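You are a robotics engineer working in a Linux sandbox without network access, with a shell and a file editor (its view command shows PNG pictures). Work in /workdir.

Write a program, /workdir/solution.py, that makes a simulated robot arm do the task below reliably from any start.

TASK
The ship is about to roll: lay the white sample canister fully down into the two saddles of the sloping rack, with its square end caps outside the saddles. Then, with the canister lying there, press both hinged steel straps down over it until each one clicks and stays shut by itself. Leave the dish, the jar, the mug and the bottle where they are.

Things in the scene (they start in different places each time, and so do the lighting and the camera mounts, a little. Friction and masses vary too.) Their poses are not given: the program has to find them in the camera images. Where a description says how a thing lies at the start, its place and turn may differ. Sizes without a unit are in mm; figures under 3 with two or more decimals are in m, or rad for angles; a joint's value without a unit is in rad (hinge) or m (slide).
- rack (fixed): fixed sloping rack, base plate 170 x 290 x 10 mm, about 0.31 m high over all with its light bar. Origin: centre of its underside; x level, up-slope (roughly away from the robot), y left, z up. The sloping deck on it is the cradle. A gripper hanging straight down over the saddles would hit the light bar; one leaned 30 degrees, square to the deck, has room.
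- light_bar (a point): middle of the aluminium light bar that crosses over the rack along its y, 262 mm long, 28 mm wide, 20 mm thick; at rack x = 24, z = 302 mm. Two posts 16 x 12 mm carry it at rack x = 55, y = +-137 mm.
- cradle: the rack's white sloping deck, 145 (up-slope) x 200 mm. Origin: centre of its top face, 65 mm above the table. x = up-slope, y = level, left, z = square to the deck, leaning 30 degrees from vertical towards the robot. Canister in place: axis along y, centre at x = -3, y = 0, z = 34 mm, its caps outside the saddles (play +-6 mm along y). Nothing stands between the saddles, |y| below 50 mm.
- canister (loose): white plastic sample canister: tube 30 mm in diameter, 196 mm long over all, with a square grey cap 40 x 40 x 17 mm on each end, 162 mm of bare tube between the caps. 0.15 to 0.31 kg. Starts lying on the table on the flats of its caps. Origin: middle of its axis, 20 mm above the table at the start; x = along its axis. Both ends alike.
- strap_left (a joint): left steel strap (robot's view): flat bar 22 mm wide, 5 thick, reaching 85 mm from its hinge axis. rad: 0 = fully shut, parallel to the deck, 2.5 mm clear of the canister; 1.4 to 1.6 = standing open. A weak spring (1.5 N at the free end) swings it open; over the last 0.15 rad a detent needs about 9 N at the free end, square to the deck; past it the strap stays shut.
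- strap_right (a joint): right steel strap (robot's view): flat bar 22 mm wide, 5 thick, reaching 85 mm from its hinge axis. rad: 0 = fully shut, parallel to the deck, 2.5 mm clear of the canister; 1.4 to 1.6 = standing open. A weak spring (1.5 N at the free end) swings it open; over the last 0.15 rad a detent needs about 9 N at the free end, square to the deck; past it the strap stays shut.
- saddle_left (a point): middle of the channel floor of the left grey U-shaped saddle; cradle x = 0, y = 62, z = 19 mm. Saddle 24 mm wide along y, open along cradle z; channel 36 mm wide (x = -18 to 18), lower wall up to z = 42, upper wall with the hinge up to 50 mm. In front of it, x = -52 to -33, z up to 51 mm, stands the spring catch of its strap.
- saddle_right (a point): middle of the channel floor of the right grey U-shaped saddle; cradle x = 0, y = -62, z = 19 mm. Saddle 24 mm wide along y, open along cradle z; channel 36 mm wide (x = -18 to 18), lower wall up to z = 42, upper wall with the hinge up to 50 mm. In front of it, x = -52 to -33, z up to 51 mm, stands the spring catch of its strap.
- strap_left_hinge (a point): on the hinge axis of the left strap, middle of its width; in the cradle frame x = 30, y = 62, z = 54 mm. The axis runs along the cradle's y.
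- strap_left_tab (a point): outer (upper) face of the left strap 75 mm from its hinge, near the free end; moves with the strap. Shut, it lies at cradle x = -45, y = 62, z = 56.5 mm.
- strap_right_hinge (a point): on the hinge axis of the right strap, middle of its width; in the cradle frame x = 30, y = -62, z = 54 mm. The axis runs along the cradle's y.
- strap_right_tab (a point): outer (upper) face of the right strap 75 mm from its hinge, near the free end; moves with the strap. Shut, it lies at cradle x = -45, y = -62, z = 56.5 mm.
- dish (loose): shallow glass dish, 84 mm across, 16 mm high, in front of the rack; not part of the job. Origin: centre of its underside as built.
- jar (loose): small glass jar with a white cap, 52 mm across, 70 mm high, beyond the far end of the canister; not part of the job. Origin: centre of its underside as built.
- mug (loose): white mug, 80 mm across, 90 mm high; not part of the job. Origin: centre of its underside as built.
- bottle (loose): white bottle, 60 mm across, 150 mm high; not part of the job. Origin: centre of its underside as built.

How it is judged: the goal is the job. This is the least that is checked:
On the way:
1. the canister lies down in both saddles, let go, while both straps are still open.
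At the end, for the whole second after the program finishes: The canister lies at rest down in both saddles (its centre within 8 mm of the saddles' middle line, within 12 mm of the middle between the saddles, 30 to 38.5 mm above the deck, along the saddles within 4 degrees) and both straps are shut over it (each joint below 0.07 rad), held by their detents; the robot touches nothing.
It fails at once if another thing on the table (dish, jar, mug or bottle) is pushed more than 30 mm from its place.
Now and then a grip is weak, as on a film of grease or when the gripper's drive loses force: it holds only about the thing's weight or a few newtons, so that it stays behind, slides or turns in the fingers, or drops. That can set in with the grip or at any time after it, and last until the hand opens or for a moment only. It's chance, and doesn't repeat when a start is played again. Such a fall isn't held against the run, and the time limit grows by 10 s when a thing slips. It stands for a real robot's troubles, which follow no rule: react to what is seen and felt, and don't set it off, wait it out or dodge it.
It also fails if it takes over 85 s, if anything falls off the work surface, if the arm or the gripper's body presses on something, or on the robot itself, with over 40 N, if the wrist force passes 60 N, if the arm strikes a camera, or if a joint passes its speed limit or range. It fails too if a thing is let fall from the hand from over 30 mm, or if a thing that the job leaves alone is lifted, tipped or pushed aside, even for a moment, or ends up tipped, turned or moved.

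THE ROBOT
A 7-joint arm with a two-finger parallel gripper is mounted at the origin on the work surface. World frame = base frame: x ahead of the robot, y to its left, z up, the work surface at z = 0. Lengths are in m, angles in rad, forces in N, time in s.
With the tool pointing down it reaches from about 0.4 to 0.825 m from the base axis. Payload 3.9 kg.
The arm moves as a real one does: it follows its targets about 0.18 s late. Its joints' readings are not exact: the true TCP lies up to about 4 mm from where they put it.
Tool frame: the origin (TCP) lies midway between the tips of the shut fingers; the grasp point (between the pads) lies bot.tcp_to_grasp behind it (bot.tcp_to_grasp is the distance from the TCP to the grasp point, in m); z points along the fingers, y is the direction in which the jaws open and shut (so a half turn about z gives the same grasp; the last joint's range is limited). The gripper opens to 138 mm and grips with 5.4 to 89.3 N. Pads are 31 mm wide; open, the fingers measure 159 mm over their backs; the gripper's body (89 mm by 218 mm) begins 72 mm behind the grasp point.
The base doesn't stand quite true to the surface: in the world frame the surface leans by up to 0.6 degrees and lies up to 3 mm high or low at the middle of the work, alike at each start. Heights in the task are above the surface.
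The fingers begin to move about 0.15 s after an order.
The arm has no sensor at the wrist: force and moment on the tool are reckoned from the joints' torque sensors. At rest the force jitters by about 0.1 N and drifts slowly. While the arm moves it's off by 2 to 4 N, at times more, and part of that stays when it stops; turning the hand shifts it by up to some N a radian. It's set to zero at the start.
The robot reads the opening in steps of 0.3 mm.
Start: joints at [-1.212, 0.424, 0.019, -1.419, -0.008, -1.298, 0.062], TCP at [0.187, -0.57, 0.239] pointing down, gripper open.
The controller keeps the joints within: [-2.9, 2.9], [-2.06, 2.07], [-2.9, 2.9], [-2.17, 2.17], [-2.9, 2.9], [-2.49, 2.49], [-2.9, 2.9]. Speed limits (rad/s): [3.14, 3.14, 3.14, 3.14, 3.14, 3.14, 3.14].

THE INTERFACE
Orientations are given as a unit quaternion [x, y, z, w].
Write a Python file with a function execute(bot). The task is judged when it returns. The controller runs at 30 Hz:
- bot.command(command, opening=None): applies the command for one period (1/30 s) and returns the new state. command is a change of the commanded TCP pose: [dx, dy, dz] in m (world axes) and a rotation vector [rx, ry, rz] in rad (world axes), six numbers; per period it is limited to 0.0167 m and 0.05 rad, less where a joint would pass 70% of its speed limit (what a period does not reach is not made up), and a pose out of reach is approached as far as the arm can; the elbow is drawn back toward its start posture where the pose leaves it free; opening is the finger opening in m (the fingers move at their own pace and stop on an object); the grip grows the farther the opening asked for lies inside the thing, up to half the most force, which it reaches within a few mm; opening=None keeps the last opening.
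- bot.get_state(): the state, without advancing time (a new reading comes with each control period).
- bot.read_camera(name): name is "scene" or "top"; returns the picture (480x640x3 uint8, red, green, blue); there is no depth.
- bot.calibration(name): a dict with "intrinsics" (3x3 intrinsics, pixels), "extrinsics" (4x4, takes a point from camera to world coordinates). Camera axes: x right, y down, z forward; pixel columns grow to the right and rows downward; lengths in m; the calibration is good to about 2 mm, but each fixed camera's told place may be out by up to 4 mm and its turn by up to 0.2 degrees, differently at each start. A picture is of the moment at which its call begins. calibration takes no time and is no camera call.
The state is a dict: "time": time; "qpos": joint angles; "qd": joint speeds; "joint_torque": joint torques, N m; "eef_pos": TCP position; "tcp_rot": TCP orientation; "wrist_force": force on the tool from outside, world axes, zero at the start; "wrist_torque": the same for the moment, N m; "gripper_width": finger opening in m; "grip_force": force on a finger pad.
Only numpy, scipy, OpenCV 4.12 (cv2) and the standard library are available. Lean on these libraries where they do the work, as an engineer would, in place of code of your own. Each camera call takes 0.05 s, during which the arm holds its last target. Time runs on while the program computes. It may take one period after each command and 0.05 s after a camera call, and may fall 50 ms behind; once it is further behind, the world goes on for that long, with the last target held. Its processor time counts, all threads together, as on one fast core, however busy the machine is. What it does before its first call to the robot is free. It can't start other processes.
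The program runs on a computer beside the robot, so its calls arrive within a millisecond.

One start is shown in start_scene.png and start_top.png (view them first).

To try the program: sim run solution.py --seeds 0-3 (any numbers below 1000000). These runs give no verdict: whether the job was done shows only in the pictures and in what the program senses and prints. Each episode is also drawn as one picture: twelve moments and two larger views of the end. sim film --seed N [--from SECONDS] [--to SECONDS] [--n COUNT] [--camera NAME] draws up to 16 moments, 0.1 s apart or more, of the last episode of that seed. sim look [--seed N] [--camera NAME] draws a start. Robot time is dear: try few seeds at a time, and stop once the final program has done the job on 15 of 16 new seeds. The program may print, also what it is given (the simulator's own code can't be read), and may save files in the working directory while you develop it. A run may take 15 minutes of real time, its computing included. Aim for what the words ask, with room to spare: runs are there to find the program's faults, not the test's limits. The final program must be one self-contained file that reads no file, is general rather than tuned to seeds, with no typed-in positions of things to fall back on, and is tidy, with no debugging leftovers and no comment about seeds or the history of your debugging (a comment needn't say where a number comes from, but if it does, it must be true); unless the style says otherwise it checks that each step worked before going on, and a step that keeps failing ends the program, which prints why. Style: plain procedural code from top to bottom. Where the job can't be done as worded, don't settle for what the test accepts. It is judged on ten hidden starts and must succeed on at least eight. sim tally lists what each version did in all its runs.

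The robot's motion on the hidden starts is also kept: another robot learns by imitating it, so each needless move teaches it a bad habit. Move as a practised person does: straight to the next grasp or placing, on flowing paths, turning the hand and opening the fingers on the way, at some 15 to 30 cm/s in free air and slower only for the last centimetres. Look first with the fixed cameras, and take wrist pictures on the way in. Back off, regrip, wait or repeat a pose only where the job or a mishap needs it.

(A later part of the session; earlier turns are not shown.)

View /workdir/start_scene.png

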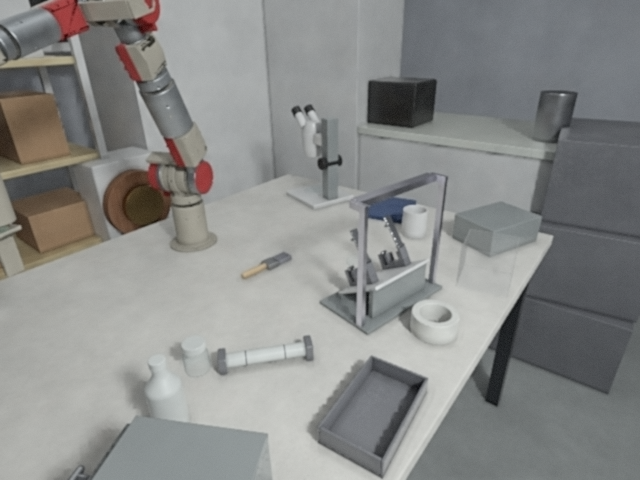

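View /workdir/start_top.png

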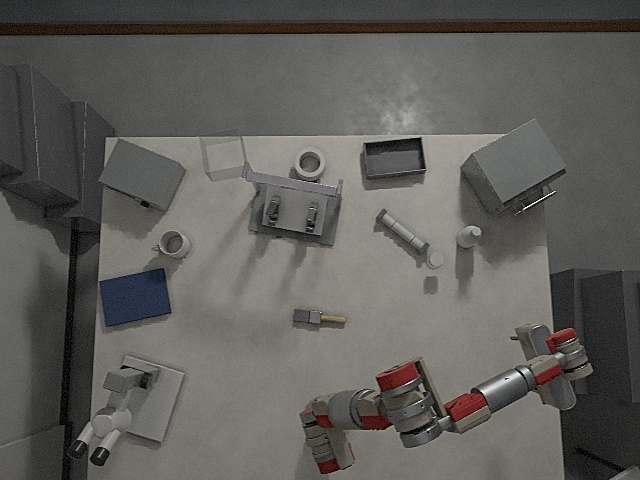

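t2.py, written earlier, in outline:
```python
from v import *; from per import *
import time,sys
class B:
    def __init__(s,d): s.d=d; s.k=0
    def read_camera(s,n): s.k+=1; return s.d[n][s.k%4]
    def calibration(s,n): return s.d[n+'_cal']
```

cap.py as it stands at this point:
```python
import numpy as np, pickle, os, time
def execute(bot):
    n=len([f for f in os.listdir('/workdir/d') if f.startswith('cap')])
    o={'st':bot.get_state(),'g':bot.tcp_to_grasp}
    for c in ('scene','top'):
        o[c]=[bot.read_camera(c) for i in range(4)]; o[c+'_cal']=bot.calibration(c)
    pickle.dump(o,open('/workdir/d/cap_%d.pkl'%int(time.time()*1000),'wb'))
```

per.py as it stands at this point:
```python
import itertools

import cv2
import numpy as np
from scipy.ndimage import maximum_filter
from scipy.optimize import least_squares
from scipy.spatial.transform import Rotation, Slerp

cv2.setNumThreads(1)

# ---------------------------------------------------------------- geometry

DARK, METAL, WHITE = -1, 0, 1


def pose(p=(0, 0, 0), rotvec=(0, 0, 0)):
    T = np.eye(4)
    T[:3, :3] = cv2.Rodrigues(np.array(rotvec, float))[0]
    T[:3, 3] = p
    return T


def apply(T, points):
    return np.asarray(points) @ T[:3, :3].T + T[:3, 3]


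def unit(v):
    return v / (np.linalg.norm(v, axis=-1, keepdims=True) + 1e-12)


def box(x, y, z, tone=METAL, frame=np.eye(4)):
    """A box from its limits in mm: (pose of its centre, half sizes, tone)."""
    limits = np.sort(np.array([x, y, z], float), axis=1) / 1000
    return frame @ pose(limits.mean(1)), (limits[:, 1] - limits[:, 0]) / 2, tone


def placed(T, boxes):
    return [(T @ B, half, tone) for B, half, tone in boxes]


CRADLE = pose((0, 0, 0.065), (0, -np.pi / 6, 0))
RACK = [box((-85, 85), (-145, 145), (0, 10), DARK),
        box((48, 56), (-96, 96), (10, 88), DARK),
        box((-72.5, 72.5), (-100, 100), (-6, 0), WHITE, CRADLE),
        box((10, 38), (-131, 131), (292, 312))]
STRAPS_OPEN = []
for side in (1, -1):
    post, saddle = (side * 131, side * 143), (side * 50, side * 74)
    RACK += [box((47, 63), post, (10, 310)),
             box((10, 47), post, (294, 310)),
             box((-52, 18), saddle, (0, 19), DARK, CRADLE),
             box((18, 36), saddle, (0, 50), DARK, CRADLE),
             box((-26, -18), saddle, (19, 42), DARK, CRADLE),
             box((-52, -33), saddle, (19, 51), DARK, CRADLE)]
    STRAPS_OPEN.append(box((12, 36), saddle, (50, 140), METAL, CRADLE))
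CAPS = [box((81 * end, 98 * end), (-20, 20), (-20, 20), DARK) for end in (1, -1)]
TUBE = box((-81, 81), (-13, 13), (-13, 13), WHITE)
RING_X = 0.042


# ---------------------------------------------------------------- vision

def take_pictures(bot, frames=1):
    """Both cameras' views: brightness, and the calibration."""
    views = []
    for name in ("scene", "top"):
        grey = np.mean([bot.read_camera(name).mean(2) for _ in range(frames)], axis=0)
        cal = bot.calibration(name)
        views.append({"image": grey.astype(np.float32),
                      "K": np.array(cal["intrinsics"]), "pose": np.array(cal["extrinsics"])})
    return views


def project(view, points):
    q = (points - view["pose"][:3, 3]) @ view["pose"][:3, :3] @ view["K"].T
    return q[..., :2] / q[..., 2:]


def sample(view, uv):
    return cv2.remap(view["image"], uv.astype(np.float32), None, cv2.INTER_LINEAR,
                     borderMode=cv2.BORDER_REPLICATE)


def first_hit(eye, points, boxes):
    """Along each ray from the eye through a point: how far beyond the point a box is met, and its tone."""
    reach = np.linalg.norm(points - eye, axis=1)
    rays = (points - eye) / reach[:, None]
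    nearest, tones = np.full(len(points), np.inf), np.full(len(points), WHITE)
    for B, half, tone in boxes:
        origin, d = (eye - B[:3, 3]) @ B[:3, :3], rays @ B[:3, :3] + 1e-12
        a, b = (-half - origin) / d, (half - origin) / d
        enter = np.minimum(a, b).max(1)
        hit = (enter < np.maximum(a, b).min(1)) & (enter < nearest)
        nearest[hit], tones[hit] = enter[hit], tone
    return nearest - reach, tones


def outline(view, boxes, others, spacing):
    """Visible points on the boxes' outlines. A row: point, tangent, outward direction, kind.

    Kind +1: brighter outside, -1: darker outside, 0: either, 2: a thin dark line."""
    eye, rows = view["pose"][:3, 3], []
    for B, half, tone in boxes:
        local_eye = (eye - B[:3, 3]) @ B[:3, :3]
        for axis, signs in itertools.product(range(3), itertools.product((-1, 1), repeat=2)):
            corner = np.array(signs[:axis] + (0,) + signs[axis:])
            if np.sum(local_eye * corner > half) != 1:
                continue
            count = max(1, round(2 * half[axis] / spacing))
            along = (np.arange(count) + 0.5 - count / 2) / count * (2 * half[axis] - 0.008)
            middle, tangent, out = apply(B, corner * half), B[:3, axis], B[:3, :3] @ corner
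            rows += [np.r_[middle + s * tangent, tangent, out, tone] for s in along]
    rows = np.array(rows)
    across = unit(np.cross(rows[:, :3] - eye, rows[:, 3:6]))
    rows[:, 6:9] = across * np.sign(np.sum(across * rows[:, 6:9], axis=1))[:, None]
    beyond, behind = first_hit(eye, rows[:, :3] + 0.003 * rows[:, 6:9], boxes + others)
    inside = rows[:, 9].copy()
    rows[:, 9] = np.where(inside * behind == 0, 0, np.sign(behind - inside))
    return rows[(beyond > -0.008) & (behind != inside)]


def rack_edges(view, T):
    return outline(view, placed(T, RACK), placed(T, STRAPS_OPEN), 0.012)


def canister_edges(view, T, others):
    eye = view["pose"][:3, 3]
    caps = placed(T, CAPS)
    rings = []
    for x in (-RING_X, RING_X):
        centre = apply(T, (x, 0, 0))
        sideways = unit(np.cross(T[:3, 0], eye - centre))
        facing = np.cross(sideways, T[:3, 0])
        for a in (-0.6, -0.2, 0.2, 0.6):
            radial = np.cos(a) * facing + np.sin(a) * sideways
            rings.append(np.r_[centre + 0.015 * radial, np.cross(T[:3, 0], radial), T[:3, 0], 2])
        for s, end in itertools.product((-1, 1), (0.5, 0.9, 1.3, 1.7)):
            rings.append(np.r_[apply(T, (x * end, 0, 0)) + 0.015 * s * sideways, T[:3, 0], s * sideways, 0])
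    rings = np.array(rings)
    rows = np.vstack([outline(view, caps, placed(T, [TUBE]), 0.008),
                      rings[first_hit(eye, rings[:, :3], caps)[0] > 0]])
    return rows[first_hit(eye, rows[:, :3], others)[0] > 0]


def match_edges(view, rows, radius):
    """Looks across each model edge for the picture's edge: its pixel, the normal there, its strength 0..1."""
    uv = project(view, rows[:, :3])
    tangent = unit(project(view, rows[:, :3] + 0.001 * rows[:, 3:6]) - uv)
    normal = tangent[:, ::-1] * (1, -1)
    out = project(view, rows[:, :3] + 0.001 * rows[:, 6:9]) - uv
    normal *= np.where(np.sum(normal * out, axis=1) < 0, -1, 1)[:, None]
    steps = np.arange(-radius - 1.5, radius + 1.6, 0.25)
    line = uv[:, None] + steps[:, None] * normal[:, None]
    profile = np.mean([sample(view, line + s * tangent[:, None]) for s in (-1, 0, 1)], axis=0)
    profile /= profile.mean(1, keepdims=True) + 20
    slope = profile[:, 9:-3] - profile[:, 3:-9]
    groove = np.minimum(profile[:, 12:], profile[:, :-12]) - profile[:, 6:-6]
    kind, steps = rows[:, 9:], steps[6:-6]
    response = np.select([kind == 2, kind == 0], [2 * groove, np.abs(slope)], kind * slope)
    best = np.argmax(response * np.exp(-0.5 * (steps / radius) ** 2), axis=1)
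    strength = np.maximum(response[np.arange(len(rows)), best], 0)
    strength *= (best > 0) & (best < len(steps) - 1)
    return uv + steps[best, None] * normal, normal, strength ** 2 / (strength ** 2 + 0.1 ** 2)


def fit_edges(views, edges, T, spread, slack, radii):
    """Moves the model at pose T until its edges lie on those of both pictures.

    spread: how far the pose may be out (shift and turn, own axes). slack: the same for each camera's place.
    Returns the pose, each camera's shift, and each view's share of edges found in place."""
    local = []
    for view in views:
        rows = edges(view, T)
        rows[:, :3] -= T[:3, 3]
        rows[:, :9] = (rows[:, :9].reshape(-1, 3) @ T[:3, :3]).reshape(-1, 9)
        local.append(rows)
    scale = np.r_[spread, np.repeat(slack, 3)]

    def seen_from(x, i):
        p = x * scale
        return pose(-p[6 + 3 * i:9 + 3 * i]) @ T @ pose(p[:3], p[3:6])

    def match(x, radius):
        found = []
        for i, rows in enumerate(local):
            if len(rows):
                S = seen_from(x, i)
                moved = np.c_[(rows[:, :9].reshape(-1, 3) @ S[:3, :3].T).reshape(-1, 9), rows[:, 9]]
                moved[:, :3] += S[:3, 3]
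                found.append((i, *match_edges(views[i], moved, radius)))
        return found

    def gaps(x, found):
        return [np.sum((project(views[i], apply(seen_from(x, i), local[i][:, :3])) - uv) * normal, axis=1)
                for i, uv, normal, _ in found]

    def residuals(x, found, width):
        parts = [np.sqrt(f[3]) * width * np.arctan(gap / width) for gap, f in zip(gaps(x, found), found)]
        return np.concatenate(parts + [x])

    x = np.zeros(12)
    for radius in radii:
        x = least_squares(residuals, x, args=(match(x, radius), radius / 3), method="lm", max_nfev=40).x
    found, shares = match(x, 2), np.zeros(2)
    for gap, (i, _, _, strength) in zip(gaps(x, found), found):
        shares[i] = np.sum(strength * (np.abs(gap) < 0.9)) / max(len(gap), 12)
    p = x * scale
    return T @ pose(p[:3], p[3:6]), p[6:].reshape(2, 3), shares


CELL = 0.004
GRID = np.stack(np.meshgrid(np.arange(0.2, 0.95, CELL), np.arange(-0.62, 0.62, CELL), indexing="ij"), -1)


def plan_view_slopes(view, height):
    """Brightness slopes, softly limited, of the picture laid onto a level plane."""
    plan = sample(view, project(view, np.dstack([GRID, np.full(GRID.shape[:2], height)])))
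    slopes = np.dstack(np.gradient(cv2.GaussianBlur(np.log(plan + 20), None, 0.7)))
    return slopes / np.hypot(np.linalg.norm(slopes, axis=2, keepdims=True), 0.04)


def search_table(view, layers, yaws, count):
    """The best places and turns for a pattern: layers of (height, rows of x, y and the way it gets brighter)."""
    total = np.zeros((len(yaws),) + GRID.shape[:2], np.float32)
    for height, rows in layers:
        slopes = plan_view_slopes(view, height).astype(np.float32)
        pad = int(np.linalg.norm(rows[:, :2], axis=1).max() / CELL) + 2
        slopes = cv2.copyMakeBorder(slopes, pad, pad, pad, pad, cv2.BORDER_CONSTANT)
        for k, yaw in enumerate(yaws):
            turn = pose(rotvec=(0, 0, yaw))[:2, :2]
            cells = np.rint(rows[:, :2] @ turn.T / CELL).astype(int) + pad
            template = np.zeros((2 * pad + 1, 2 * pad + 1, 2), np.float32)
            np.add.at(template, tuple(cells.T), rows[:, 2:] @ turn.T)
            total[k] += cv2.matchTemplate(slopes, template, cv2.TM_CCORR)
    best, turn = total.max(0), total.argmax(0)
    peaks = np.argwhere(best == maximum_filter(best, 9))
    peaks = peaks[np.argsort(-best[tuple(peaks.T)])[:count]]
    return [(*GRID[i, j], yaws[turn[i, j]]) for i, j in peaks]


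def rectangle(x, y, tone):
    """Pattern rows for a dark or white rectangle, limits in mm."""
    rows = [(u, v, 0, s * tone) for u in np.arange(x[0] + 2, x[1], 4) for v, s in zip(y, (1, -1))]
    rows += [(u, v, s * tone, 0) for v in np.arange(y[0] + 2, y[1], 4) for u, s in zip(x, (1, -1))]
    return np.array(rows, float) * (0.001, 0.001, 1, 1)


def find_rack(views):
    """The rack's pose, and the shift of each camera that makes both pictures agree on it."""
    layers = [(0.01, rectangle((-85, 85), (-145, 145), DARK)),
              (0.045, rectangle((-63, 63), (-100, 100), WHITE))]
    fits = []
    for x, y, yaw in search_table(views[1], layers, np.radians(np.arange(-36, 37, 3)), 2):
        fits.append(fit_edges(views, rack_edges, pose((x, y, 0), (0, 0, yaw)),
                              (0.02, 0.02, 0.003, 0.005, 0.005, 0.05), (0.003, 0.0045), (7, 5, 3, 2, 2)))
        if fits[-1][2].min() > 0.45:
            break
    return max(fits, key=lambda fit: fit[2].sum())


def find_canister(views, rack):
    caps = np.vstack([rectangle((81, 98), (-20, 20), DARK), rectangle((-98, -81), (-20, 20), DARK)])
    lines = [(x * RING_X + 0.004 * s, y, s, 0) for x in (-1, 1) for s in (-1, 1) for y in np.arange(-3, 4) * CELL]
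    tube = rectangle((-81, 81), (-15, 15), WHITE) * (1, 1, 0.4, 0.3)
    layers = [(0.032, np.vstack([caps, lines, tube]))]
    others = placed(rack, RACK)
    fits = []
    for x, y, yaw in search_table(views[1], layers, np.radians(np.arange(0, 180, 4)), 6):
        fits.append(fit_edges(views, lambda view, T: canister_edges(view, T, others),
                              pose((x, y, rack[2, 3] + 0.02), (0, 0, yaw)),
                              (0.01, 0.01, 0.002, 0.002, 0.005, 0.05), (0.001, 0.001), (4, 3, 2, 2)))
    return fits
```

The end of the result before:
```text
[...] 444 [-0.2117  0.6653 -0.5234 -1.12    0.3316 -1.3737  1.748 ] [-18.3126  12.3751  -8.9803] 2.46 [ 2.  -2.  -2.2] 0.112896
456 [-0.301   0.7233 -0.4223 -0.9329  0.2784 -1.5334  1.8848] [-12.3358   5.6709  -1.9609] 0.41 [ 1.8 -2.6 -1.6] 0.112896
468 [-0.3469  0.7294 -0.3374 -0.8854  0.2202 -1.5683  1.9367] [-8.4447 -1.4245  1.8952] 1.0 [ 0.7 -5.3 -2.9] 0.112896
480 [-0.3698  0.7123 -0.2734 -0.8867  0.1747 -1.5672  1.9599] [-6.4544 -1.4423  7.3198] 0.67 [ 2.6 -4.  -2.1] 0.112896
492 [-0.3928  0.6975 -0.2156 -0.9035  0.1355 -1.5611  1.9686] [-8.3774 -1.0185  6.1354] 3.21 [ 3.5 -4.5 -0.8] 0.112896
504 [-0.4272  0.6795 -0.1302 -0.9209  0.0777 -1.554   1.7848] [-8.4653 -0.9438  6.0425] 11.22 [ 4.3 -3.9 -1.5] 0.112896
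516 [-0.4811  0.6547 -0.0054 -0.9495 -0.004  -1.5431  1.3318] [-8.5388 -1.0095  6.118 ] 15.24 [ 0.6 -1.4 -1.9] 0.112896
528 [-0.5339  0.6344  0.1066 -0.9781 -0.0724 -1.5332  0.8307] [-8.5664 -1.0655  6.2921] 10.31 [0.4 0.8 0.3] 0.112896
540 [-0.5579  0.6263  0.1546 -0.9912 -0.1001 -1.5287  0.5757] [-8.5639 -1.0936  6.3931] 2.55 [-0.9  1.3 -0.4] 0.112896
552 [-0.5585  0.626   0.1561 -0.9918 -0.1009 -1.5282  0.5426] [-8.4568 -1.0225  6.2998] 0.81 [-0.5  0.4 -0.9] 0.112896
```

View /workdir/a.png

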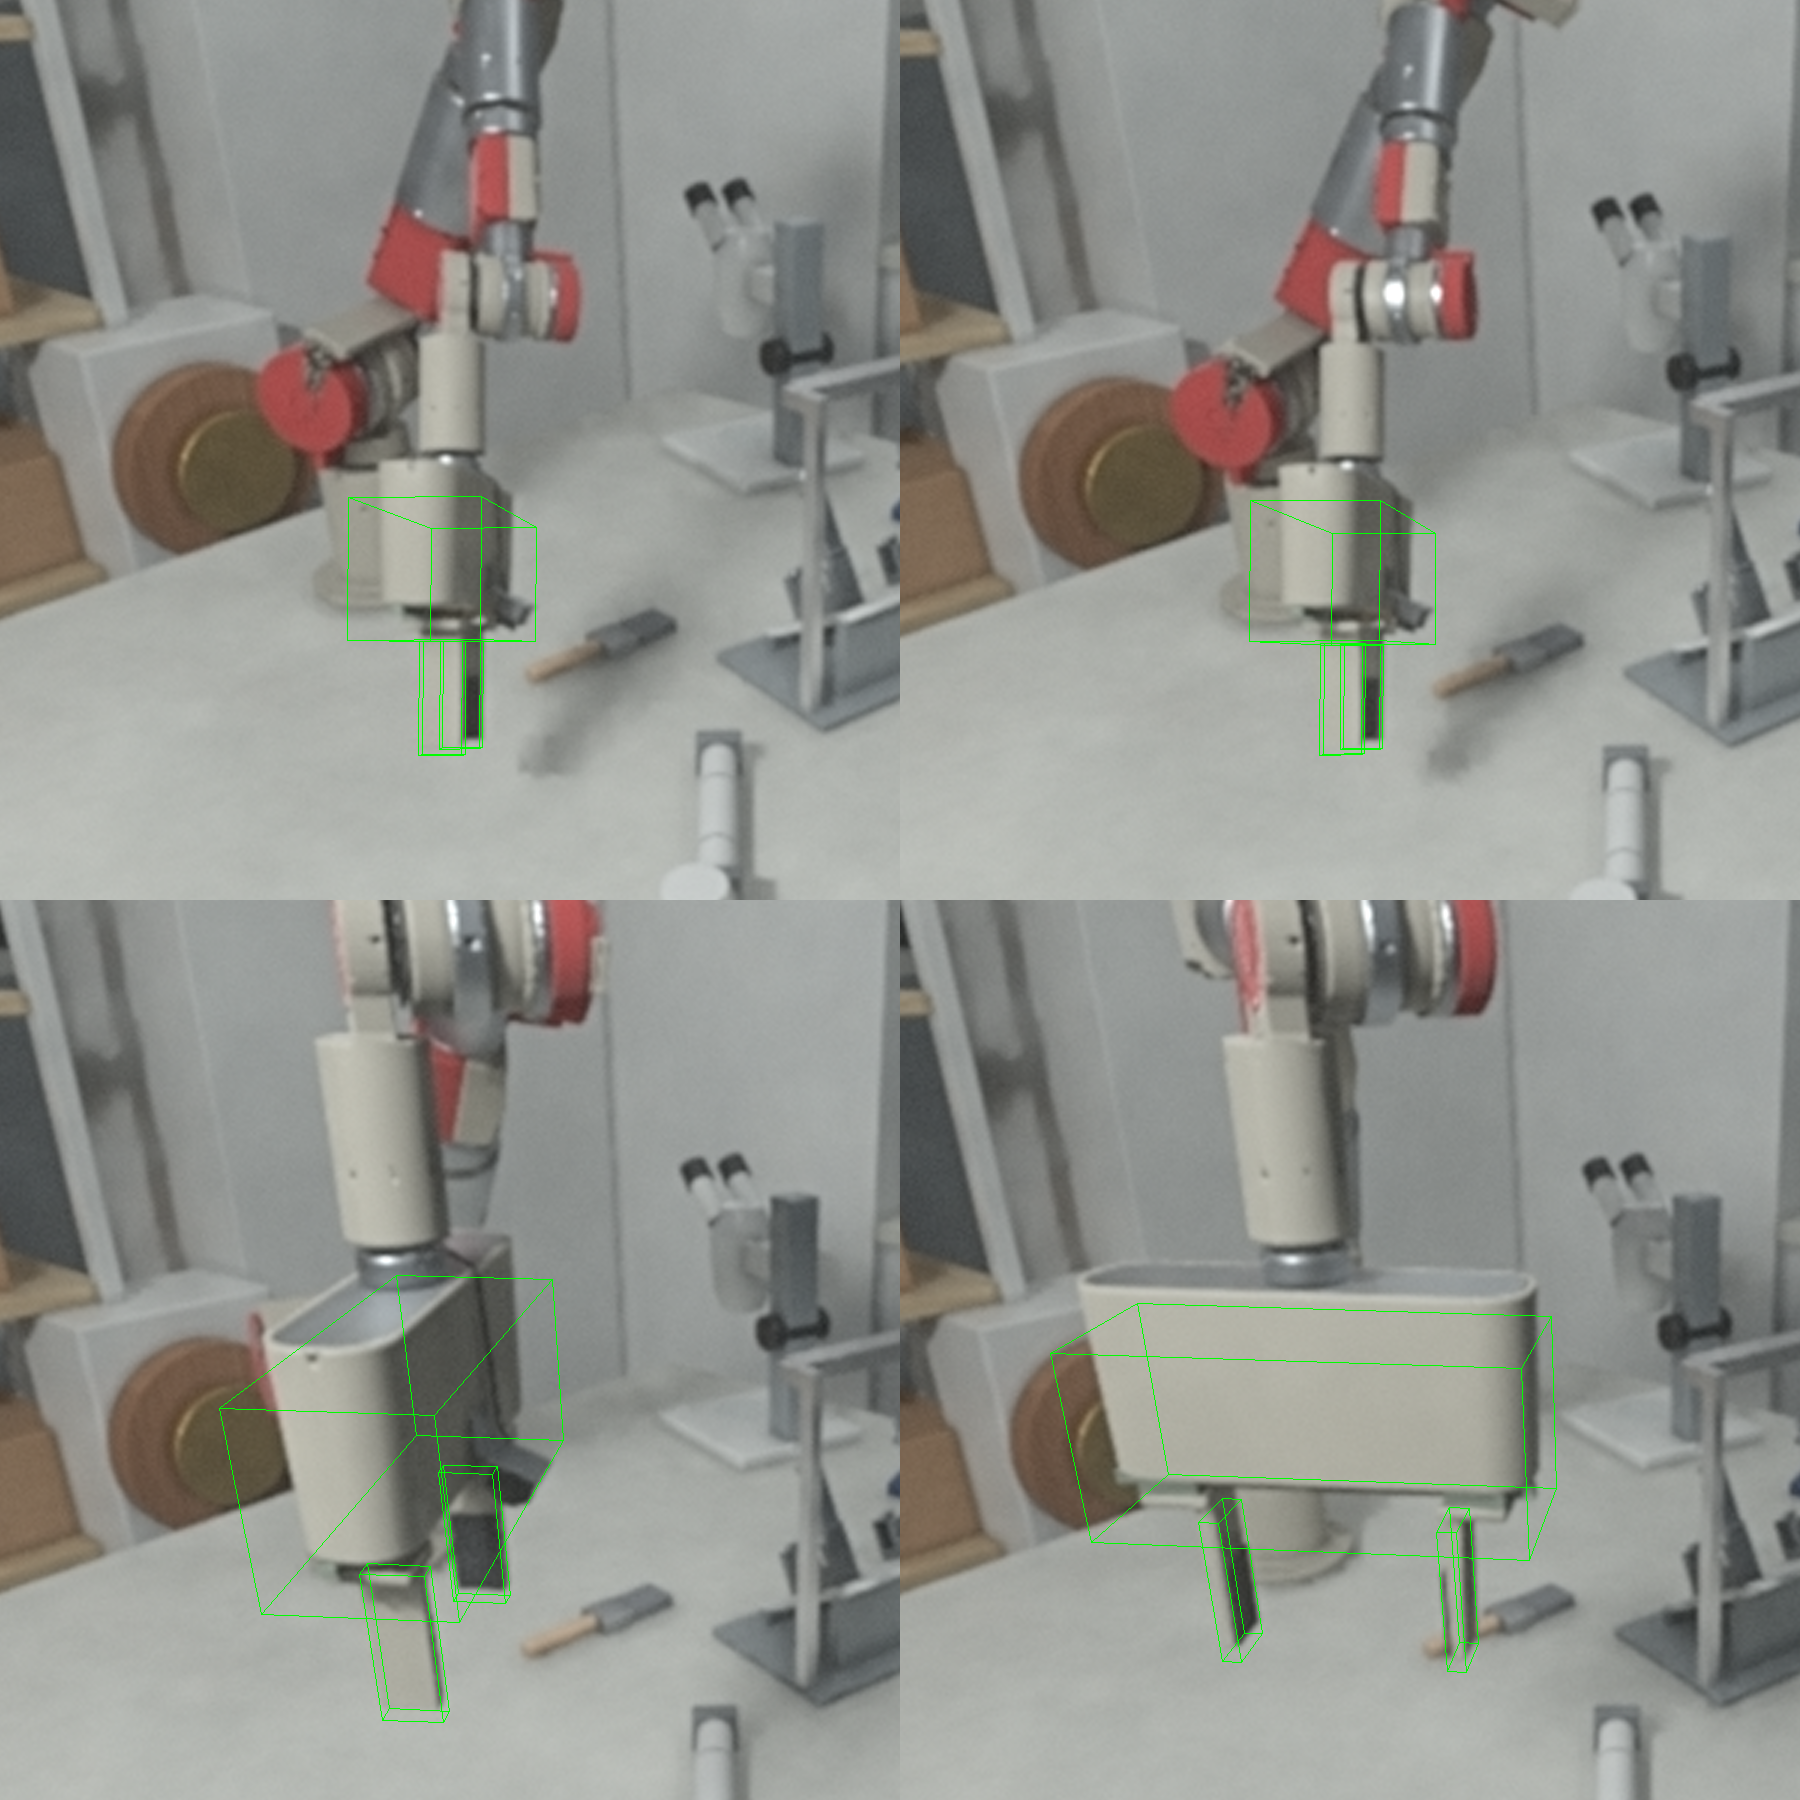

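```bash
cd /workdir; mkdir -p old; mv d/cap* old/; cat > cap.py <<'E'
import numpy as np, pickle, os, time
def execute(bot):
    o={}
    for c in ('scene','top'):
        o[c]=[bot.read_camera(c) for i in range(2)]*2; o[c+'_cal']=bot.calibration(c)
    n='tmp_%d'%(o['top'][0].astype(int).sum()); print(n)
    pickle.dump(o,open('/workdir/d/'+n,'wb'))
E
sim run cap.py --seeds 0-47 > log.txt; python3 - <<'E'
import re,os
for s,n in re.findall(r'seed (\d+): ran.*?(tmp_\d+)',open('log.txt').read(),re.S): os.rename('d/'+n,'d/cap_%03d.pkl'%int(s))
s=open('per.py').read()
s=s.replace("box((10, 38), (-131, 131), (292, 312))","box((11, 37), (-131, 131), (296, 311))").replace("(10, 47), post, (294, 310)","(15, 47), post, (297, 310)").replace("RING_X = 0.042","RING_X = 0.0402").replace("(-96, 96), (10, 88)","(-96, 96), (10, 80)").replace("(-6, 0), WHITE","(-7, 0), WHITE").replace("box((18, 36), saddle","box((18, 35), saddle")
s=s.replace("        fits.append(fit_edges(views, lambda","        fits.append(fit_edges(views, lambda")
open('per.py','w').write(s)
E
cat > t4.py <<'E'
from t2 import *
np.set_printoptions(precision=3,suppress=True,linewidth=200); out=[]; o2=[]
for i,d in enumerate(D):
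    V=take_pictures(B(d),2); R,sh,q=find_rack(V)
    for v,s in zip(V,sh): v['pose'][:3,3]+=s
    F=find_canister(V,R); k=np.argmax([f[2].sum() for f in F]); C=F[k][0]; L=np.linalg.inv(R)@C
    print(i,R[:3,3],np.degrees(Rotation.from_matrix(R[:3,:3]).as_rotvec()).round(1),q.round(2),'|',k,F[k][2].round(2),C[:3,3],'rel',L[:2,3],round(np.degrees(np.arctan2(L[1,0],L[0,0]))))
    im=d['top'][0].copy()
    for T,P in ((C,[(-.1,0,0),(.1,0,0)]),(C,[(0,-.109,0),(0,.109,0)]),(R,[(.055,-.137,0),(.055,.137,0)])):
        u=project(V[1],apply(T,P)).astype(int); cv2.line(im,tuple(u[0]),tuple(u[1]),(255,0,0),1)
    out.append(im[140:350,140:520])
cv2.imwrite('a.png',np.vstack([np.hstack(out[i:i+6]) for i in range(0,48,6)])[...,::-1])
E
OMP_NUM_THREADS=1 python3 t4.py
```

View /workdir/a.png

```text
0 [0.521 0.221 0.   ] [  0.   -0.3 -14.2] [0.59 0.74] | 0 [0.46 0.76] [ 0.589 -0.113  0.02 ] rel [ 0.148 -0.307] 144
1 [ 0.569 -0.249 -0.004] [-0.  -0.5 12.7] [0.75 0.79] | 0 [0.69 0.74] [0.603 0.065 0.016] rel [0.102 0.298] 24
2 [ 0.64   0.134 -0.002] [  0.1  -0.3 -11.9] [0.67 0.71] | 0 [0.46 0.73] [ 0.592 -0.298  0.018] rel [ 0.041 -0.433] 169
3 [ 0.546 -0.137 -0.003] [-0.  -0.3  2.3] [0.62 0.79] | 0 [0.5  0.74] [0.672 0.029 0.017] rel [0.132 0.161] 90
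4 [ 0.608  0.079 -0.001] [  0.2  -0.1 -12.1] [0.62 0.72] | 0 [0.56 0.7 ] [ 0.589 -0.308  0.019] rel [ 0.063 -0.382] 58
5 [ 0.633 -0.266 -0.002] [-0.1 -0.4 -6.2] [0.68 0.76] | 0 [0.44 0.8 ] [0.553 0.232 0.017] rel [-0.133  0.486] 148
6 [ 0.493  0.19  -0.002] [-0.2 -0.2 -3.4] [0.58 0.68] | 0 [0.46 0.69] [ 0.559 -0.108  0.019] rel [ 0.084 -0.294] 155
7 [ 0.635 -0.265 -0.001] [-0.1 -0.2 -8.1] [0.6  0.76] | 0 [0.49 0.62] [0.598 0.13  0.017] rel [-0.091  0.387] 161
8 [ 0.599  0.251 -0.006] [-0.1 -0.3  8.2] [0.55 0.65] | 0 [0.39 0.67] [ 0.53  -0.133  0.014] rel [-0.123 -0.37 ] 71
9 [ 0.527 -0.14  -0.001] [ 0.  -0.3  7.9] [0.58 0.79] | 0 [0.4  0.65] [0.546 0.107 0.019] rel [0.053 0.242] 148
10 [ 0.592  0.226 -0.003] [  0.1  -0.4 -10.2] [0.67 0.63] | 0 [0.54 0.73] [ 0.686 -0.135  0.017] rel [ 0.157 -0.338] 137
11 [ 0.565  0.255 -0.004] [  0.   -0.3 -13.6] [0.66 0.72] | 0 [0.55 0.8 ] [ 0.477 -0.213  0.016] rel [ 0.024 -0.475] 106
12 [ 0.539 -0.291 -0.004] [ 0.  -0.4 -9.3] [0.62 0.72] | 0 [0.4  0.74] [0.514 0.223 0.015] rel [-0.108  0.503] 143
13 [ 0.553 -0.106 -0.002] [-0.  -0.4 -6.9] [0.63 0.73] | 0 [0.61 0.71] [0.537 0.25  0.018] rel [-0.058  0.352] 48
14 [ 0.635 -0.24  -0.001] [-0.  -0.4 10.3] [0.57 0.76] | 0 [0.58 0.71] [0.608 0.053 0.018] rel [0.027 0.293] 111
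15 [ 0.616  0.162 -0.003] [ -0.   -0.5 -13.4] [0.72 0.71] | 0 [0.53 0.71] [ 0.539 -0.298  0.016] rel [ 0.033 -0.466] 116
16 [ 0.57  -0.331 -0.003] [-0.  -0.2 -4.5] [0.58 0.75] | 0 [0.65 0.8 ] [0.542 0.185 0.017] rel [-0.068  0.512] 80
17 [ 0.518  0.09  -0.003] [-0.1 -0.1 -3.7] [0.62 0.75] | 0 [0.58 0.68] [ 0.615 -0.232  0.018] rel [ 0.118 -0.315] 65
18 [ 0.503 -0.261 -0.003] [  0.1  -0.3 -12.3] [0.62 0.72] | 0 [0.52 0.78] [0.585 0.249 0.017] rel [-0.028  0.516] 69
19 [ 0.577 -0.286 -0.001] [ -0.    0.  -12.7] [0.56 0.72] | 0 [0.61 0.7 ] [0.685 0.179 0.018] rel [0.002 0.478] 34
20 [ 0.567 -0.194 -0.001] [-0.1 -0.2  0.6] [0.62 0.76] | 0 [0.68 0.77] [0.654 0.087 0.019] rel [0.09  0.281] 34
21 [ 0.519  0.284 -0.001] [  0.1  -0.4 -12. ] [0.69 0.75] | 0 [0.56 0.61] [ 0.542 -0.099  0.019] rel [ 0.102 -0.37 ] 74
22 [ 0.613 -0.16  -0.001] [-0.1 -0.1  4.3] [0.6  0.78] | 0 [0.47 0.83] [0.696 0.043 0.019] rel [0.098 0.196] 164
23 [ 0.584  0.142 -0.002] [  0.1  -0.1 -11.3] [0.56 0.61] | 0 [0.44 0.69] [ 0.508 -0.055  0.018] rel [-0.035 -0.208] 174
24 [ 0.522 -0.251  0.   ] [0.  0.1 0.5] [0.27 0.66] | 0 [0.04 0.68] [0.549 0.249 0.02 ] rel [0.032 0.499] 54
25 [ 0.612  0.183 -0.004] [-0.1 -0.3 -3.9] [0.65 0.61] | 0 [0.63 0.69] [ 0.511 -0.08   0.016] rel [-0.082 -0.27 ] 39
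26 [ 0.676  0.096 -0.003] [-0.1 -0.4  6. ] [0.65 0.75] | 0 [0.42 0.72] [ 0.535 -0.152  0.016] rel [-0.166 -0.232] 145
27 [ 0.572 -0.104 -0.002] [-0.1 -0.3 -5. ] [0.62 0.75] | 0 [0.5  0.63] [0.639 0.129 0.017] rel [0.047 0.238] 172
28 [ 0.533  0.232 -0.003] [ -0.   -0.3 -13.4] [0.59 0.69] | 0 [0.52 0.73] [ 0.629 -0.136  0.018] rel [ 0.178 -0.336] 111
29 [ 0.546  0.199 -0.004] [-0.1 -0.1 -6.8] [0.64 0.76] | 0 [0.47 0.79] [ 0.602 -0.206  0.017] rel [ 0.103 -0.395] 74
30 [ 0.619  0.195 -0.005] [-0.3 -0.4  2.6] [0.63 0.7 ] | 0 [0.62 0.6 ] [ 0.584 -0.123  0.016] rel [-0.049 -0.316] 126
31 [ 0.58  -0.336 -0.001] [ 0.  -0.3 -0.9] [0.49 0.73] | 0 [0.51 0.8 ] [0.69  0.076 0.019] rel [0.103 0.414] 118
32 [ 0.625 -0.216 -0.001] [ 0.  -0.  -5.3] [0.57 0.74] | 0 [0.57 0.64] [0.6   0.094 0.018] rel [-0.054  0.306] 101
33 [ 0.603 -0.171 -0.   ] [ 0.1 -0.  -7.2] [0.58 0.73] | 0 [0.56 0.77] [0.696 0.143 0.019] rel [0.053 0.323] 79
34 [ 0.641  0.189 -0.002] [ 0.  -0.1  4.5] [0.53 0.71] | 0 [0.6  0.81] [ 0.655 -0.2    0.019] rel [-0.016 -0.389] 26
35 [ 0.591 -0.313 -0.004] [-0.2 -0.3 12.7] [0.2  0.74] | 0 [0.32 0.66] [0.54  0.096 0.014] rel [0.041 0.41 ] 102
36 [ 0.521  0.167 -0.003] [-0.2 -0.1 -2.9] [0.65 0.69] | 0 [0.5  0.66] [ 0.619 -0.224  0.017] rel [ 0.117 -0.385] 76
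37 [ 0.872 -0.196 -0.   ] [ 0.1 -0.2  4.3] [0.09 0.22] | 0 [0.16 0.84] [0.6   0.075 0.019] rel [-0.251  0.291] 91
38 [ 0.573  0.139 -0.004] [-0.1 -0.4  3.7] [0.62 0.74] | 0 [0.56 0.63] [ 0.609 -0.126  0.017] rel [ 0.019 -0.267] 18
39 [ 0.547 -0.122 -0.002] [-0.  -0.  -5.7] [0.57 0.74] | 0 [0.54 0.7 ] [0.545 0.232 0.017] rel [-0.037  0.352] 85
40 [ 0.598 -0.236 -0.   ] [  0.2  -0.  -12.8] [0.68 0.78] | 0 [0.57 0.82] [0.674 0.066 0.02 ] rel [0.007 0.312] 38
41 [ 0.584  0.283 -0.003] [ 0.1 -0.4  9.2] [0.55 0.65] | 0 [0.52 0.6 ] [ 0.583 -0.192  0.017] rel [-0.077 -0.468] 82
42 [ 0.582  0.195 -0.003] [-0.2 -0.3  5.7] [0.59 0.69] | 0 [0.43 0.7 ] [ 0.503 -0.108  0.019] rel [-0.109 -0.294] 170
43 [0.6   0.029 0.   ] [-0.  -0.5  9.8] [0.58 0.75] | 1 [0.42 0.58] [ 0.611 -0.246  0.02 ] rel [-0.036 -0.273] 123
44 [ 0.542  0.209 -0.002] [ 0.  -0.6 13.3] [0.6  0.75] | 0 [0.55 0.74] [ 0.622 -0.312  0.018] rel [-0.041 -0.526] 119
45 [0.545 0.039 0.001] [-0.1 -0.   9.1] [0.54 0.68] | 0 [0.6  0.81] [ 0.647 -0.215  0.021] rel [ 0.06  -0.267] 36
46 [ 0.571  0.118 -0.003] [-0.3 -0.4  3.4] [0.62 0.76] | 0 [0.5  0.79] [ 0.536 -0.2    0.017] rel [-0.053 -0.316] 172
47 [ 0.642  0.187 -0.001] [  0.3  -0.1 -11.4] [0.62 0.62] | 0 [0.38 0.8 ] [ 0.616 -0.287  0.018] rel [ 0.067 -0.47 ] 39
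```

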